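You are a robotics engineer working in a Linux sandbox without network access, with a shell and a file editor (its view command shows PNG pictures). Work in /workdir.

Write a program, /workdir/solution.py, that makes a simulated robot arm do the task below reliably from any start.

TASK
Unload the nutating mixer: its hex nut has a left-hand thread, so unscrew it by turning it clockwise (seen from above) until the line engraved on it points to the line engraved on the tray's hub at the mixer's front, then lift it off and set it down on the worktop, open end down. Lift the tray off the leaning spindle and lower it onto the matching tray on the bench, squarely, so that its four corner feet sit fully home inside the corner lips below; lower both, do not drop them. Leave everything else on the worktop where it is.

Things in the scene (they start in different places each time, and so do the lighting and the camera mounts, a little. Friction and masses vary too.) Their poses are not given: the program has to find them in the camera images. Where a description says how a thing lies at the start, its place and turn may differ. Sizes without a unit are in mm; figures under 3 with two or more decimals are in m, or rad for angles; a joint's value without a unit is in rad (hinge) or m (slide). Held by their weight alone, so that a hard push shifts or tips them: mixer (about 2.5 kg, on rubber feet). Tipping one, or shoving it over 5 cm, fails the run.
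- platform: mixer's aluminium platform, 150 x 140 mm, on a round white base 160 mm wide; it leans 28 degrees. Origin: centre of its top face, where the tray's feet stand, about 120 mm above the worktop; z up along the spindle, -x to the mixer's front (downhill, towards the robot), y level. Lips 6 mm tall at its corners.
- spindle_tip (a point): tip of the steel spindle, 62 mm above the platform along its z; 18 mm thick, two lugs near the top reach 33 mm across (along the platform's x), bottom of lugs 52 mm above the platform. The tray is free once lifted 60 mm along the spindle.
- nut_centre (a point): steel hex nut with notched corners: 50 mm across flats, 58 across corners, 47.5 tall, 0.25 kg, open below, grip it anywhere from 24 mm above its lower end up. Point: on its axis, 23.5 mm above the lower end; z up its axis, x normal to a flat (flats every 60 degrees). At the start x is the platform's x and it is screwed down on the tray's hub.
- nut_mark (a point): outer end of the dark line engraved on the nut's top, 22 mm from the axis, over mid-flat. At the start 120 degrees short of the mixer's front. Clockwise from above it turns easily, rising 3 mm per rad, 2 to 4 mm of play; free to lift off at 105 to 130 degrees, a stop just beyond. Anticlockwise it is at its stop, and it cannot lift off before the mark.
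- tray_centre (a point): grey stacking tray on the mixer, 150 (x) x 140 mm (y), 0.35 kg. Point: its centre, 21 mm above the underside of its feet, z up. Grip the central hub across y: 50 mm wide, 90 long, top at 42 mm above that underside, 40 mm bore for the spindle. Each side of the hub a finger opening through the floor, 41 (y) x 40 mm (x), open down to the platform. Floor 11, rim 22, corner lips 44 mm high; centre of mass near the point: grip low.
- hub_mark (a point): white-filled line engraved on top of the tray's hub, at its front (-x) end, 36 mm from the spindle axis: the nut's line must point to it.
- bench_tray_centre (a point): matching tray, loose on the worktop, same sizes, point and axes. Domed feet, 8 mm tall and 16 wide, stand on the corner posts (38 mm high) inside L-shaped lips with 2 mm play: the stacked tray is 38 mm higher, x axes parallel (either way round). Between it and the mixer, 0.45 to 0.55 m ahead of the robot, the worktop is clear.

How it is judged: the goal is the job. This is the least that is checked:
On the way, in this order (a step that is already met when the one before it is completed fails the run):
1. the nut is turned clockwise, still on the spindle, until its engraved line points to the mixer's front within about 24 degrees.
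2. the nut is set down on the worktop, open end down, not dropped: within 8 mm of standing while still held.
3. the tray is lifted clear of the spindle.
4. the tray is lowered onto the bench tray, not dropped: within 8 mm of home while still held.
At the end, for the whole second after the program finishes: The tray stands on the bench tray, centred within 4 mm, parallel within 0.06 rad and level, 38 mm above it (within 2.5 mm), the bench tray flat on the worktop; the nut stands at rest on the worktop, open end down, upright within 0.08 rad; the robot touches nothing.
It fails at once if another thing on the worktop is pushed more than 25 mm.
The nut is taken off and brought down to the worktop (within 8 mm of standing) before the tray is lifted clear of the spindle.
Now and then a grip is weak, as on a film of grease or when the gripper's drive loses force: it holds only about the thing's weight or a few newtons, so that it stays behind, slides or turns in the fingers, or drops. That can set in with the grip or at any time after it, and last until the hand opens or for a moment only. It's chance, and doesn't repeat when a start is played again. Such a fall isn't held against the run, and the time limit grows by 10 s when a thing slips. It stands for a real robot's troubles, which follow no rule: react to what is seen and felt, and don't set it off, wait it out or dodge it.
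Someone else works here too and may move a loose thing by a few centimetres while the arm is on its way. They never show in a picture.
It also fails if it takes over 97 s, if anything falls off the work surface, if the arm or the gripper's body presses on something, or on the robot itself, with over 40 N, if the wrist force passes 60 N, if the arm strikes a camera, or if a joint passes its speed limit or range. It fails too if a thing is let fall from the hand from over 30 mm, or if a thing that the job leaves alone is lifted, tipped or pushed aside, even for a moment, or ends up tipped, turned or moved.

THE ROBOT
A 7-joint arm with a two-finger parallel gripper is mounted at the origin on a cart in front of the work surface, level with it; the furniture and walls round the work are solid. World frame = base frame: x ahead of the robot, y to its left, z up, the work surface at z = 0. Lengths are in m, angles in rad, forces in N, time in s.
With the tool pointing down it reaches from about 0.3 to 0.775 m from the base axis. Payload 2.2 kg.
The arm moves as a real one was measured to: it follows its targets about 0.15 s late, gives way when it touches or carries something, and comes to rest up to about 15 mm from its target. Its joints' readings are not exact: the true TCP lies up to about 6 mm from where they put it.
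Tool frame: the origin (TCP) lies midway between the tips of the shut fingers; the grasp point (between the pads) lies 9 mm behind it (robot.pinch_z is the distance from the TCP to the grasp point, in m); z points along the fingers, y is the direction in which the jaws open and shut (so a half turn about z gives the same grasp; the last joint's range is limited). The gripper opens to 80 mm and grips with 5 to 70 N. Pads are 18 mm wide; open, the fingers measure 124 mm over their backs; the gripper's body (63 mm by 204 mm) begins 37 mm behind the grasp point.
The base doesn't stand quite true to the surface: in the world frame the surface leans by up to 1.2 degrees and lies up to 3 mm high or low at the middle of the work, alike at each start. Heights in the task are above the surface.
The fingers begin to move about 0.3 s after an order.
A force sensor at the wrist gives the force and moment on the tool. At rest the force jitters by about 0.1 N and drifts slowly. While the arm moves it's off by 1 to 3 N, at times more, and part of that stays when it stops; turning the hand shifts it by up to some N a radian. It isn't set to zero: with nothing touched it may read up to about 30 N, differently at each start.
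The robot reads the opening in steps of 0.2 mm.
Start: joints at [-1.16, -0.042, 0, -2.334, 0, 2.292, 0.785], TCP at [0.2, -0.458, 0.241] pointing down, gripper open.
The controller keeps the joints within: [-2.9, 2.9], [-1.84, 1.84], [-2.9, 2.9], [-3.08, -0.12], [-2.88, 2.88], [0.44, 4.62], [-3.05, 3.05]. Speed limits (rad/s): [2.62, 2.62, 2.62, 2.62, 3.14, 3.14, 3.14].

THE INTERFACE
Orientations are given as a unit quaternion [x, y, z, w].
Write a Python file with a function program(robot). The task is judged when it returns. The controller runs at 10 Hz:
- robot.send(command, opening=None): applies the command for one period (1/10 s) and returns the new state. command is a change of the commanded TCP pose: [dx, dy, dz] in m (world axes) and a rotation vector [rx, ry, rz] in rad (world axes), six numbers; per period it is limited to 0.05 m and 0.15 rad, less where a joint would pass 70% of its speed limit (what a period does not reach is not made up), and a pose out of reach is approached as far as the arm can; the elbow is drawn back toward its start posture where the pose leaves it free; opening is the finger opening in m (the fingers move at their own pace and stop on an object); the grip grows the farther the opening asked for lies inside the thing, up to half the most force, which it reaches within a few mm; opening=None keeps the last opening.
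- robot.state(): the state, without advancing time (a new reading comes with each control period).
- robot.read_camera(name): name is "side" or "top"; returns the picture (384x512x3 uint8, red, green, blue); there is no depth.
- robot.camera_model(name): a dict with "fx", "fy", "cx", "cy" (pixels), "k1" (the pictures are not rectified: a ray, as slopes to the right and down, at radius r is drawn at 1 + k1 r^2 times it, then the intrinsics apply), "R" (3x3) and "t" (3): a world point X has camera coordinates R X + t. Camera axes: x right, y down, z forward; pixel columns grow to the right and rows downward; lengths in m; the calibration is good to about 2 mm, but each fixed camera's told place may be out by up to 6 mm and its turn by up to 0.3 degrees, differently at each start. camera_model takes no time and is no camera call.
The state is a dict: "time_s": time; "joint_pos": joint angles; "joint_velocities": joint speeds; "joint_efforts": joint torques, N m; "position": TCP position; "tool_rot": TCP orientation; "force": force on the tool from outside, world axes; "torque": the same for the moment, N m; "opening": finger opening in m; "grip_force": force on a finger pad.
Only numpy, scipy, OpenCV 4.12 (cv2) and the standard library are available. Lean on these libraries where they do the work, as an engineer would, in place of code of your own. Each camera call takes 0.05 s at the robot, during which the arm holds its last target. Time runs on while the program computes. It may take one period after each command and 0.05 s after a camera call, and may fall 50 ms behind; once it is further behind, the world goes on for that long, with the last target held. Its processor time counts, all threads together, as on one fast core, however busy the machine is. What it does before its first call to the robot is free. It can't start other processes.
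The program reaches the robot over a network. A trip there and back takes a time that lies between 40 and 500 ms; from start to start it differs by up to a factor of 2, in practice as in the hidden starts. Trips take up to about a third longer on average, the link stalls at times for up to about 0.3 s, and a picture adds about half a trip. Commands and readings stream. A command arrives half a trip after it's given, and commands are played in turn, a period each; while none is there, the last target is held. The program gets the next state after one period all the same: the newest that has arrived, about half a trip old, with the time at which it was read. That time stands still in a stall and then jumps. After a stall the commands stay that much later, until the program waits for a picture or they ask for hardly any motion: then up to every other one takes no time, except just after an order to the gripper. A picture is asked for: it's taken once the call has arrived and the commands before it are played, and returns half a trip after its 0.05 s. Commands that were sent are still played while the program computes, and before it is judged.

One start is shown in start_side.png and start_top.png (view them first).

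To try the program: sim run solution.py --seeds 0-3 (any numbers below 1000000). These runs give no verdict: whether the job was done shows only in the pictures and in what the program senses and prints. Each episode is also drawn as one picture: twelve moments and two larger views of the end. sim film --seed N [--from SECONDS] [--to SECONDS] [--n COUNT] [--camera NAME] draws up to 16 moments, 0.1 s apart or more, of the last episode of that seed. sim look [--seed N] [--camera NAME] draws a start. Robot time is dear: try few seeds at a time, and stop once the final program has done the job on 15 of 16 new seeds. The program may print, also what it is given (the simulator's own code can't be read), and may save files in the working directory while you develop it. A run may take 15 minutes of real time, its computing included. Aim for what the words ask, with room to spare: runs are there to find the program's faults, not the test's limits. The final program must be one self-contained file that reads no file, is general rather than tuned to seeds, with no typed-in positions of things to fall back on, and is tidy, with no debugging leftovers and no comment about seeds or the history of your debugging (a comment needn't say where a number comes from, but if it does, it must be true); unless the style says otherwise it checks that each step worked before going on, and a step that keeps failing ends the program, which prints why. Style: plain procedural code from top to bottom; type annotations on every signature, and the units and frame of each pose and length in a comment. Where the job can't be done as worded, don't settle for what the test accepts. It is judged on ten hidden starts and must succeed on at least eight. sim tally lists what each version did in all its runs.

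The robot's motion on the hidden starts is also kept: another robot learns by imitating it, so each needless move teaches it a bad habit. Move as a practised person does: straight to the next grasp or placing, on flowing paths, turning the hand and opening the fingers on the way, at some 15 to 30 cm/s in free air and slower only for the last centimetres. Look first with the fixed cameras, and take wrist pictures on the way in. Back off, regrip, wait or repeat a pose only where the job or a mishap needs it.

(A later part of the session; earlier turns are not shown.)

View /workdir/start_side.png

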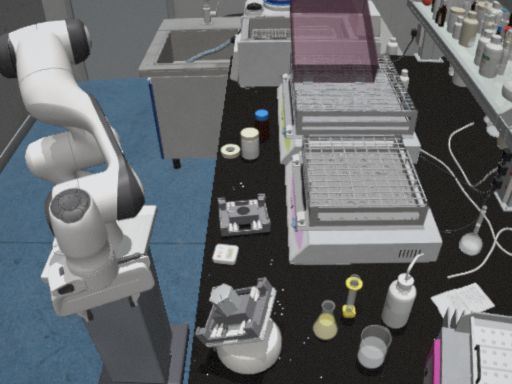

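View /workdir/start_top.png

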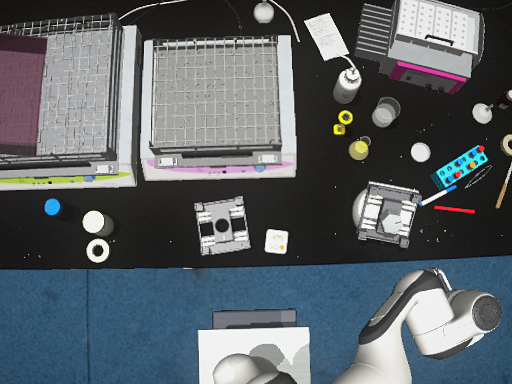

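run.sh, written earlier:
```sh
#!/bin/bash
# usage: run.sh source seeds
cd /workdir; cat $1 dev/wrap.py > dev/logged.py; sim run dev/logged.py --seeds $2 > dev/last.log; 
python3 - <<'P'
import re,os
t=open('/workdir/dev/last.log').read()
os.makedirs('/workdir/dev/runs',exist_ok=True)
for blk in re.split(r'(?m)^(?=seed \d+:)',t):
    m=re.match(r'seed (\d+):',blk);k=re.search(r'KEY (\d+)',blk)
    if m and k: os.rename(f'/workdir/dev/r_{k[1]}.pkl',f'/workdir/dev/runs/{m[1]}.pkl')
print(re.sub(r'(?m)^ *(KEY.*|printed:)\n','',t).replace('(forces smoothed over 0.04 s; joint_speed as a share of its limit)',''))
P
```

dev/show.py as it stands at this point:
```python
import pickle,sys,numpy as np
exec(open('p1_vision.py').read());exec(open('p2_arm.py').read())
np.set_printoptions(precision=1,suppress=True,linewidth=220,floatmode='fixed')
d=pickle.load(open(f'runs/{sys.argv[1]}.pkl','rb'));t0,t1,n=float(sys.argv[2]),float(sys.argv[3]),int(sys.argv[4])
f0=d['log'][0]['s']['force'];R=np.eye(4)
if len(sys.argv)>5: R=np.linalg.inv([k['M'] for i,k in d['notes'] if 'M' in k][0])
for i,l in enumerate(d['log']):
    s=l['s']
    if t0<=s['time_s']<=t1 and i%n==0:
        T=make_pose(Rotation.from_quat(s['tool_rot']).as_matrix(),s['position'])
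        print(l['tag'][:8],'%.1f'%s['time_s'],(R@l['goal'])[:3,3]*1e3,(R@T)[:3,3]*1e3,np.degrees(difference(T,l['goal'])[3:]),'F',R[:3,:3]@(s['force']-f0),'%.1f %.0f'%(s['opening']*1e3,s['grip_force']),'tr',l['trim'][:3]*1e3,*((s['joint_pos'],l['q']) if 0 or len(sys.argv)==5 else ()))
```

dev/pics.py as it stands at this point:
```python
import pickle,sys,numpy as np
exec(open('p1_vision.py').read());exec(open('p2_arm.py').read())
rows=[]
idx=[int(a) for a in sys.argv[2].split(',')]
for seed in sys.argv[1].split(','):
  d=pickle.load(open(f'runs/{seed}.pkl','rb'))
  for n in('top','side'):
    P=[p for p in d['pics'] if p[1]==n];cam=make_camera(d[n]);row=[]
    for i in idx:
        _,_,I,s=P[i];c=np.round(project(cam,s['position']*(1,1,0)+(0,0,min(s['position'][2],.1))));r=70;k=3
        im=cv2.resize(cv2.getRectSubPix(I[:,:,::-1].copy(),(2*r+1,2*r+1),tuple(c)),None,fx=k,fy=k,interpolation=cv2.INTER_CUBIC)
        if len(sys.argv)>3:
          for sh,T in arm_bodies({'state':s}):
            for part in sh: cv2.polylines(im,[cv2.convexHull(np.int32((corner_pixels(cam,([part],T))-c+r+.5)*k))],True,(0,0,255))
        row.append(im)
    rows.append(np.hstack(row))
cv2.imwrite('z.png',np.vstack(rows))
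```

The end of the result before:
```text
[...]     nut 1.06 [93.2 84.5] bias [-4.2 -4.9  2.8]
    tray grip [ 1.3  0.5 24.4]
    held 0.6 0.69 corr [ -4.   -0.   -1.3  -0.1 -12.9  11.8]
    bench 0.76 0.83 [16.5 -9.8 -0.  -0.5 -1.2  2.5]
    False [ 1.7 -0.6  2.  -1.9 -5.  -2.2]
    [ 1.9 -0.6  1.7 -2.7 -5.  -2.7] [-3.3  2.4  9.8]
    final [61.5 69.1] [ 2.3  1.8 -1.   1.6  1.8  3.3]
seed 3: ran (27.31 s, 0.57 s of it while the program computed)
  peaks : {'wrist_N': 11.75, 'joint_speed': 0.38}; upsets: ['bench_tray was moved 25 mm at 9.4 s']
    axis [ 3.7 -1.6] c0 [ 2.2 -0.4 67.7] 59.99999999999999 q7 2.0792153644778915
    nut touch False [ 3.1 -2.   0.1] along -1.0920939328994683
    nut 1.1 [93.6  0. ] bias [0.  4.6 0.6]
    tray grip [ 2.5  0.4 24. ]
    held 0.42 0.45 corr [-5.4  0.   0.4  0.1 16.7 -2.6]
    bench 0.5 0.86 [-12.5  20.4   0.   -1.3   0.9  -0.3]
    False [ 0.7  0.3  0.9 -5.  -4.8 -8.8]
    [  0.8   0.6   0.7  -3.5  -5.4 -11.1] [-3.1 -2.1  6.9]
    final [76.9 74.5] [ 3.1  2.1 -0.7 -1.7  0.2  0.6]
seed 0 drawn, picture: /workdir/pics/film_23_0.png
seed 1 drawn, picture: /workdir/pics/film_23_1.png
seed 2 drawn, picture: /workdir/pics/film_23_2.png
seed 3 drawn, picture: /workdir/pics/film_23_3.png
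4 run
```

```bash
cd /workdir/dev; python3 pics.py 0,2 0,1 >/dev/null; cat > pics2.py <<'E'
import pickle,sys,numpy as np
exec(open('p1_vision.py').read());exec(open('p2_arm.py').read())
rows=[]
for seed in sys.argv[1].split(','):
  d=pickle.load(open(f'runs/{seed}.pkl','rb'));B=[k['B'] for i,k in d['notes'] if 'B' in k][0];row=[]
  for _,n,I,s in d['pics'][-3:]:
        c=np.round(project(make_camera(d[n]),B[:3,3]+(0,0,.05)));r=55;k=4
        row.append(cv2.resize(cv2.getRectSubPix(I[:,:,::-1].copy(),(2*r+1,2*r+1),tuple(c)),None,fx=k,fy=k,interpolation=cv2.INTER_CUBIC))
  rows.append(np.hstack(row))
cv2.imwrite('z.png',np.vstack(rows))
E
python3 pics2.py 0,1,2,3;  python3 show.py 0 19.5 24.5 1 | cut -c1-125
```

View /workdir/dev/z.png

```text
lift 19.5 [ 506.0 -127.7  130.8] [ 504.5 -135.1  129.5] [-1.4 -0.2 -0.7] F [-0.9 -0.8 -3.7] 49.8 35 tr [-2.3 -2.9  0.6] [ 0.1
hover 19.6 [ 506.0 -127.7  130.8] [ 504.9 -134.1  128.8] [-1.3 -0.2 -0.6] F [-0.9  0.2 -3.4] 49.8 35 tr [-2.1 -1.9  0.9] [ 0.
lower 20.0 [ 506.3 -127.7  130.0] [ 507.8 -132.5  129.5] [-0.9 -0.5 -0.6] F [-1.2 -0.3 -2.9] 49.8 35 tr [-2.2 -1.2  1.2] [ 0.
lower 20.1 [ 506.9 -127.7  127.6] [ 507.8 -132.6  129.5] [-0.8 -0.3 -0.6] F [-1.2 -0.4 -3.3] 49.8 35 tr [-2.4 -0.5  1.4] [ 0.
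lower 20.2 [ 508.1 -127.6  123.0] [ 507.9 -131.7  129.1] [-0.7 -0.0 -0.6] F [-1.2 -0.8 -3.0] 49.8 35 tr [-2.7  0.2  1.6] [ 0.
lower 20.3 [ 509.5 -127.6  116.3] [ 507.7 -130.5  127.9] [-0.4  0.4 -0.6] F [-1.1 -0.5 -2.6] 49.8 35 tr [-2.9  0.7  1.7] [ 0.
lower 20.4 [ 510.7 -127.6  108.7] [ 506.6 -129.2  124.5] [-0.1  1.0 -0.3] F [-1.9 -0.9 -3.2] 49.8 35 tr [-3.0  1.1  1.7] [ 0.
lower 20.5 [ 511.5 -127.6  100.9] [ 505.7 -128.4  118.6] [ 0.1  1.4 -0.1] F [-1.8 -0.1 -3.1] 49.8 35 tr [-2.9  1.4  1.7] [ 0.
lower 20.6 [ 511.8 -127.5   93.9] [ 506.2 -128.0  110.8] [0.2 1.3 0.0] F [-1.1 -0.1 -3.4] 49.8 35 tr [-2.4  1.5  1.8] [ 0.0  
lower 20.7 [ 511.8 -127.5   87.9] [ 506.6 -127.5  102.0] [0.2 1.2 0.1] F [-0.7 -0.9 -4.2] 49.8 35 tr [-1.8  1.5  1.9] [-0.0  
lower 20.8 [ 511.8 -127.5   83.0] [ 506.8 -127.2   93.9] [0.2 1.1 0.2] F [-2.3 -0.3 -4.9] 49.8 35 tr [-1.2  1.5  2.0] [-0.0  
lower 20.9 [ 511.8 -127.5   79.4] [ 507.4 -127.1   87.7] [0.2 0.9 0.2] F [-1.2 -0.8 -3.4] 49.8 35 tr [-0.5  1.5  2.0] [-0.0  
lower 21.0 [ 511.8 -127.5   76.7] [ 508.3 -127.1   83.4] [0.2 0.8 0.2] F [-1.0 -0.6 -3.4] 49.8 35 tr [0.1 1.4 2.0] [-0.0  0.3
lower 21.1 [ 511.8 -127.5   74.6] [ 509.4 -127.2   80.5] [0.2 0.6 0.2] F [-1.4 -0.9 -3.5] 49.8 35 tr [0.6 1.3 2.0] [-0.1  0.4
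lower 21.2 [ 511.8 -127.5   72.6] [ 510.3 -127.2   78.4] [0.2 0.4 0.2] F [-1.0 -0.4 -3.0] 49.8 35 tr [1.0 1.3 2.0] [-0.1  0.4
lower 21.3 [ 511.8 -127.5   70.6] [ 510.9 -127.2   76.7] [0.2 0.3 0.2] F [-0.6 -0.4 -2.8] 49.8 35 tr [1.2 1.3 2.0] [-0.1  0.4
lower 21.4 [ 511.8 -127.5   68.6] [ 511.2 -127.1   74.9] [0.2 0.2 0.2] F [-1.4 -0.1 -2.4] 49.8 35 tr [1.3 1.2 2.0] [-0.1  0.4
lower 21.5 [ 511.8 -127.5   66.6] [ 511.4 -127.1   73.0] [0.2 0.1 0.1] F [-1.5  0.0 -3.4] 49.8 35 tr [1.4 1.1 2.0] [-0.1  0.4
lower 21.6 [ 511.8 -127.5   64.6] [ 511.6 -127.1   70.9] [0.3 0.1 0.1] F [-1.5  0.0 -3.8] 49.8 35 tr [1.5 1.1 2.0] [-0.1  0.4
lower 21.7 [ 511.8 -127.5   62.6] [ 511.7 -127.1   68.9] [ 0.3 -0.0  0.1] F [-1.4  0.2 -3.7] 49.8 35 tr [1.5 1.0 2.0] [-0.1  
lower 21.8 [ 511.8 -127.5   60.6] [ 511.8 -127.0   66.8] [ 0.4 -0.1  0.0] F [-1.0  0.4 -2.9] 49.8 35 tr [1.5 1.0 2.0] [-0.1  
lower 21.9 [ 511.8 -127.5   58.6] [ 512.2 -127.0   65.6] [ 0.4 -0.1 -0.0] F [-2.1 -0.0  1.6] 49.8 35 tr [1.5 0.9 2.0] [-0.1  
lower 22.0 [ 511.8 -127.5   56.6] [ 512.3 -127.1   65.5] [ 0.5 -0.1 -0.1] F [-2.3  0.4  2.6] 49.8 35 tr [1.5 0.8 2.0] [-0.1  
lower 22.1 [ 511.8 -127.5   54.6] [ 512.3 -127.1   65.4] [ 0.6 -0.2 -0.1] F [-2.7  0.3  3.7] 49.8 35 tr [1.4 0.7 2.0] [-0.1  
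lower 22.2 [ 511.8 -127.5   52.6] [ 512.4 -127.0   65.0] [ 0.6 -0.2  0.0] F [-2.5  0.8  3.4] 49.8 35 tr [1.3 0.7 2.0] [-0.1  
lower 22.3 [ 511.8 -127.5   50.6] [ 512.7 -126.8   64.1] [ 0.6 -0.3  0.2] F [-4.9  1.2  9.0] 49.8 35 tr [1.3 0.6 1.9] [-0.1  
release 22.4 [ 511.8 -127.5   50.6] [ 512.7 -126.8   64.0] [ 0.5 -0.3  0.2] F [-4.9  1.7  9.1] 49.8 35 tr [1.3 0.6 1.9] [-0.1
release 22.5 [ 511.8 -127.5   50.6] [ 512.7 -126.7   64.0] [ 0.5 -0.3  0.2] F [-5.1  1.8  9.6] 49.8 35 tr [1.3 0.6 1.9] [-0.1
release 22.6 [ 512.7 -126.7   64.0] [ 512.7 -126.7   63.9] [ 0.5 -0.2  0.2] F [-5.4  1.7 10.4] 49.8 35 tr [1.3 0.6 1.9] [-0.1
release 22.7 [ 512.7 -126.7   64.0] [ 512.9 -126.7   64.1] [ 0.4 -0.2  0.2] F [-4.1  0.2  4.5] 49.8 35 tr [1.3 0.6 1.9] [-0.1
release 22.8 [ 512.7 -126.7   64.0] [ 513.3 -126.5   64.9] [ 0.3 -0.3  0.4] F [-1.6 -0.6 -0.3] 49.8 35 tr [1.3 0.6 1.9] [-0.1
release 22.9 [ 512.7 -126.7   64.0] [ 513.2 -126.3   64.7] [ 0.3 -0.3  0.6] F [-0.8  0.1  0.1] 51.5 0 tr [1.3 0.6 1.9] [-0.1 
release 23.0 [ 512.7 -126.7   64.0] [ 513.2 -126.2   64.7] [ 0.3 -0.3  0.6] F [-1.4  0.0  0.0] 59.8 0 tr [1.3 0.6 1.9] [-0.2 
leave 23.1 [ 512.7 -126.7   65.1] [ 513.1 -126.2   64.6] [ 0.4 -0.3  0.6] F [-1.4 -0.5  0.2] 68.1 0 tr [1.2 0.5 1.8] [-0.2  0
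leave 23.2 [ 512.7 -126.7   68.6] [ 513.1 -126.3   64.5] [ 0.4 -0.2  0.7] F [-1.3 -0.3  0.3] 69.7 0 tr [1.1 0.4 1.7] [-0.2  0
leave 23.3 [ 512.7 -126.7   75.6] [ 513.1 -126.3   64.6] [ 0.3 -0.2  0.6] F [-1.5 -0.3  0.1] 70.0 0 tr [1.1 0.4 1.7] [-0.2  0
leave 23.4 [ 512.7 -125.9   86.1] [ 513.9 -126.6   66.3] [ 0.2 -0.4  0.5] F [-1.4  0.1 -0.7] 70.0 0 tr [1.0 0.3 1.7] [-0.2  0
leave 23.4 [ 512.7 -122.2   98.8] [ 516.0 -127.1   71.6] [ 0.0 -0.8  0.5] F [-2.0 -0.4 -0.3] 70.0 0 tr [0.9 0.3 1.7] [-0.2  0
leave 23.6 [ 512.7 -113.8  112.4] [ 518.1 -126.2   83.0] [-0.0 -1.0  0.4] F [ 0.1 -0.5 -0.9] 70.0 0 tr [0.4 0.3 1.7] [-0.2  0
leave 23.7 [512.7 -99.4 125.8] [ 520.0 -121.7   97.6] [ 0.1 -1.0  0.5] F [-2.7 -1.5 -1.3] 70.0 0 tr [0.4 0.3 1.7] [-0.2  0.3 
leave 23.8 [512.7 -80.0 139.0] [ 521.0 -112.4  113.3] [ 0.3 -0.9  0.6] F [-1.5 -0.2  1.1] 70.0 0 tr [0.4 0.3 1.7] [-0.2  0.3 
leave 23.9 [512.7 -57.5 152.1] [520.7 -97.1 127.9] [ 0.5 -0.8  0.7] F [-0.1 -0.4  0.6] 70.0 0 tr [0.4 0.3 1.7] [-0.1  0.2 -0.
leave 23.9 [512.7 -33.8 165.1] [520.1 -78.0 140.1] [ 0.6 -0.7  0.8] F [ 1.1 -2.2 -0.4] 70.0 0 tr [0.4 0.3 1.7] [-0.1  0.2 -0.
leave 24.1 [512.7 -10.1 178.1] [519.6 -51.7 154.2] [ 0.7 -0.7  0.9] F [-2.4  0.5 -1.7] 70.0 0 tr [0.4 0.3 1.7] [-0.1  0.2 -0.
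leave 24.2 [512.7  13.5 191.1] [519.6 -26.6 167.7] [ 0.7 -0.7  1.0] F [-1.8  0.3  0.6] 70.0 0 tr [0.4 0.3 1.7] [-0.1  0.1  0.
leave 24.3 [512.7  35.3 203.1] [520.0  -2.5 182.2] [ 0.6 -1.0  1.0] F [ 1.0 -0.6  0.1] 70.0 0 tr [0.4 0.3 1.7] [-0.0  0.1  0.
leave 24.4 [512.7  53.1 212.9] [520.0  18.9 196.1] [ 0.6 -1.4  1.0] F [-2.0 -0.6  2.5] 70.0 0 tr [0.4 0.3 1.7] [-0.0  0.1  0.
leave 24.5 [512.7  65.1 219.5] [519.1  42.6 211.1] [ 0.7 -1.7  1.0] F [-2.7 -0.7  1.0] 70.0 0 tr [0.4 0.3 1.7] [ 0.0  0.0  0.
```

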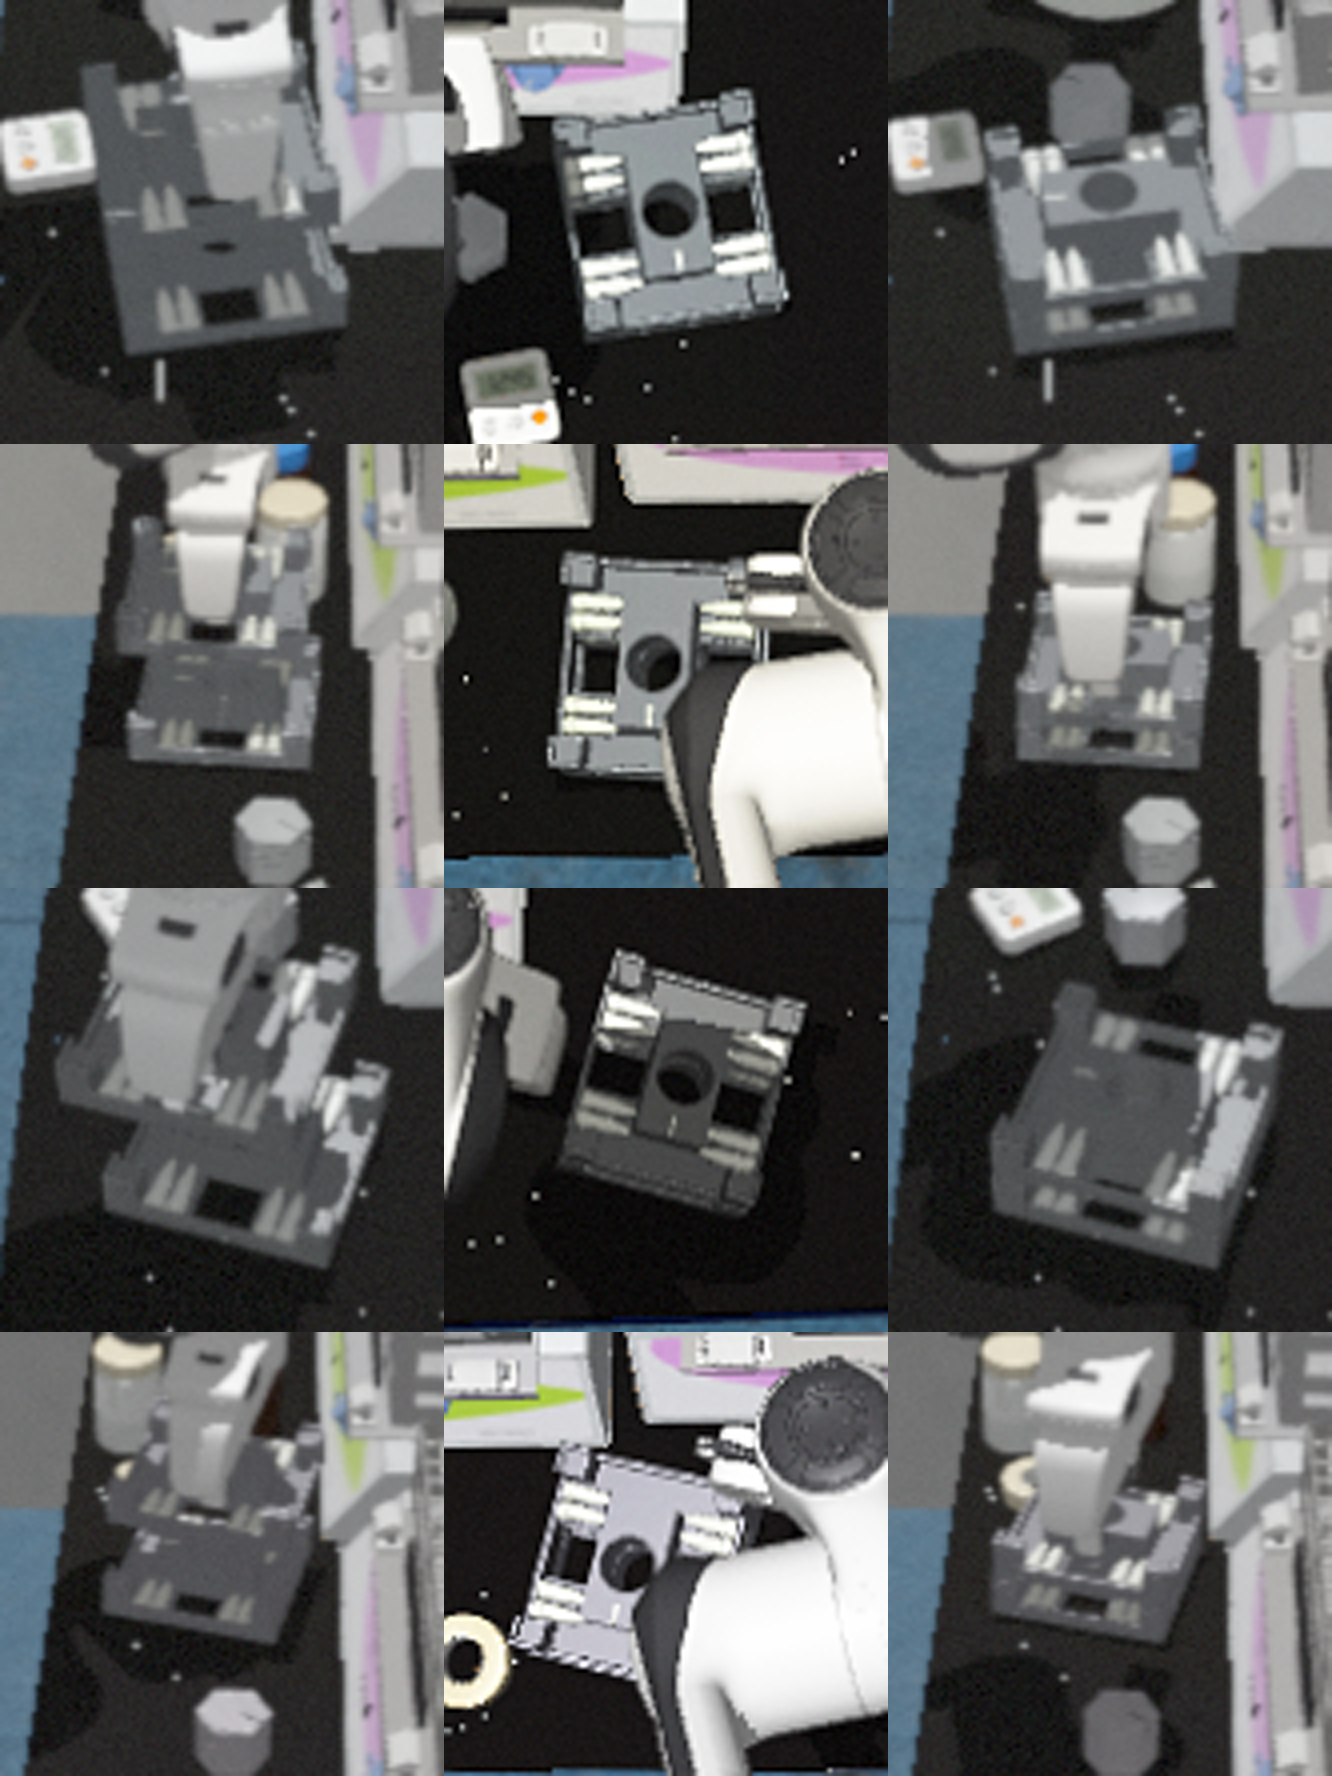

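```bash
cd /workdir/dev; ./run.sh dev/v1.py 4-11 | grep -v drawn
```

```text
seed 4: ran (27.06 s, 0.69 s of it while the program computed)
  peaks : {'wrist_N': 16.56, 'joint_speed': 0.56}
    axis [6.3 0.3] c0 [ 5.  -1.8 68. ] 180.0 q7 2.6263486764908013
    nut touch False [ 2.3 -4.6  5.8] along 1.5805320815410195
    nut 1.11 [93.3 89.3] bias [ 5.1 -1.4  5.4]
    tray grip [ 1.9  4.2 23.5]
    held 0.71 0.68 corr [-2.6 -0.1 -4.4  3.9  0.7 19.2]
    bench 0.86 0.81 [  0.7  -1.7  -0.    0.1   0.2 -10. ]
    False [ 0.7 -1.4  2.   6.6 -4.5  3.7]
    [ 0.8 -1.3  1.7  5.2 -3.7  3.5] [-3.2  0.4  9.2]
    final [82.5 81.3] [ 1.6  1.8 -0.2  1.5  0.3  4.2]
seed 5: ran (26.81 s, 0.61 s of it while the program computed)
  peaks : {'wrist_N': 17.75, 'joint_speed': 0.47}
    axis [ 5.3 -3.2] c0 [ 0.3  0.1 67.6] 59.99999999999999 q7 2.150295493826604
    nut touch False [-2.3  0.3  2.4] along 5.50196015349147
    nut 1.11 [94.9 90.2] bias [ 2.2 -1.6  0.6]
    tray grip [-2.6 -0.  23.6]
    held 0.69 0.63 corr [-2.4 -0.  -2.2  0.7  3.6  1.1]
    bench 0.86 0.81 [-0.1 -0.1 -0.   1.   0.   4.7]
    False [ 0.9  0.  -2.3 -6.9 -5.4 -0.7]
    [ 1.2  0.1 -2.5 -7.9 -7.2 -0.1] [-4.2 -2.3  9.9]
    final [83.4 70.4] [  1.6  -0.7  -0.5 -14.1  -4.   -2.3]
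seed 6: ran (27.33 s, 0.88 s of it while the program computed)
  peaks : {'wrist_N': 19.26, 'joint_speed': 0.49}
    axis [0.7 0.8] c0 [-0.4  0.7 68.6] 180.0 q7 2.0139359773914287
    nut touch False [1.7 1.5 3.8] along 1.4069684653206238
    nut 1.11 [96.1 88.2] bias [-0.3 -2.1  3.9]
    tray grip [ 4.   2.1 23.6]
    held 0.8 0.72 corr [-1.4 -0.1 -1.9  0.2 -8.9  8.8]
    bench 0.84 0.81 [ 0.3 -0.3 -0.  -0.9 -0.3 -7.8]
    False [ 1.8 -0.  -0.6  9.7 -5.8 -3.7]
    [ 1.9 -0.1 -0.7 11.6 -7.5 -3.8] [-6.1  1.4 10. ]
    final [83.1 80.2] [ 2.8  1.6 -0.8  2.5  1.9  9.8]
seed 7: stopped at 22.09 s: the force at the wrist passed 60 N (22.09 s, 0.61 s of it while the program computed)
  peaks : {'wrist_N': 60.2, 'joint_speed': 0.43}
    axis [ 7.  -6.5] c0 [ 0.5 -1.7 67.7] 59.99999999999999 q7 2.240429637785294
    nut touch False [-1.2  1.9  1. ] along 5.35393053411487
    nut 1.12 [94.  92.4] bias [ 3.1 -1.9 -0.7]
    tray grip [ 2.1  0.1 23.9]
    held 0.23 0.28 corr [  1.9  -0.1  -7.2   0.1 -27.   -3.3]
    bench 0.41 0.58 [ 0.2 -0.4 -0.  -0.1 -0.1 -1.7]
seed 8: ran (28.68 s, 0.73 s of it while the program computed)
  peaks : {'wrist_N': 16.55, 'joint_speed': 0.48}; upsets: ['bench_tray was moved 16 mm at 11.5 s']
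    axis [4.  4.8] c0 [ 2.2  2.7 68.1] 180.0 q7 2.678509925489886
    nut touch False [5.1 1.  4.2] along -1.7797730030780223
    nut 1.13 [93.6 91.9] bias [-0.8  2.3  4.7]
    tray grip [ 3.4  1.6 23.8]
    held 0.53 0.19 corr [-4.6 -0.1 -3.2  1.7 -5.   1.3]
    bench 0.65 0.83 [ 9.7 12.4  0.  -0.6 -1.4 -9.7]
    False [ 1.  -0.5  1.4 -1.1 -2.4 -0.6]
    [ 1.3 -0.6  1.2 -1.6 -3.3 -1.3] [-4.  1.  9.]
    final [78.5 79. ] [ 2.9  1.3 -0.1  4.7 -0.7 -2.5]
seed 9: ran (25.83 s, 0.66 s of it while the program computed)
  peaks : {'wrist_N': 10.08, 'joint_speed': 0.49}; upsets: ['bench_tray was moved 22 mm at 9.7 s']
    axis [ 3.2 -7.3] c0 [-1.6 -3.4 68.8] 59.99999999999999 q7 1.9933798816275272
    nut touch False [-0.1  0.9  1.4] along 2.2554589281509054
    nut 1.12 [93.5  0. ] bias [ 0.2 -4.1  0.2]
    tray grip [ 1.4 -0.3 25.2]
    held 0.69 0.7 corr [-5.2  0.   1.1  1.3 19.8 10.8]
    bench 0.73 0.75 [-19.1 -10.9  -0.    1.1   0.    6.4]
    False [ 1.  -0.4 -1.6 -7.2 -3.9 -1.5]
    [ 1.  -0.4 -1.8 -5.2 -3.7 -1.3] [-2.7 -0.8  8.6]
    final [72.4 70. ] [ 1.3 -0.5 -1.3 -4.  10.1 -1.1]
seed 10: ran (28.31 s, 0.71 s of it while the program computed)
  peaks : {'wrist_N': 14.22, 'joint_speed': 0.46}
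    axis [ 6.2 -0.3] c0 [ 2.5  1.2 67.3] 239.99999999999997 q7 1.731416469835226
    nut touch False [2.  0.8 6.1] along -5.7120502389294
    nut 1.08 [91.3 91.3] bias [ 2.8 -6.6  4.9]
    tray grip [ 1.8 -0.3 23.3]
    held 0.74 0.68 corr [-2.6 -0.2 -4.7  1.3 -2.6  3.8]
    bench 0.88 0.84 [-0.6  0.2  0.  -0.4  0.4  9.3]
    False [ 0.1 -0.   2.2 -0.7 -0.3 -3.2]
    [ 0.3 -0.2  2.  -1.5 -0.9 -3.9] [-4.4  3.2  9.2]
    final [77.3 80.2] [ 1.5  2.2 -0.9  7.3  1.8  0.2]
seed 11: ran (26.45 s, 0.72 s of it while the program computed)
  peaks : {'wrist_N': 10.86, 'joint_speed': 0.56}
    axis [6.4 2.5] c0 [ 5.   1.4 68.4] 180.0 q7 2.700192072784851
    nut touch False [-0.5 -0.8  6.9] along -3.7065780311021923
    nut 1.11 [93.6 85.4] bias [ 1.9 -1.4  5.3]
    tray grip [ 1.2  0.5 23.9]
    held 0.52 0.53 corr [-4.  -0.1 -4.1  2.3  3.  15. ]
    bench 0.84 0.79 [ 0.6 -1.  -0.   0.4  0.2 -6.5]
    False [ 0.4 -1.4  3.1 -2.7  0.7 -0. ]
    [ 0.5 -1.5  2.8 -3.8  0.3 -0.1] [-3.1  1.1  8.8]
    final [68.5 77.2] [ 2.3  1.8 -0.7  2.5  3.   0. ]
8 run
```

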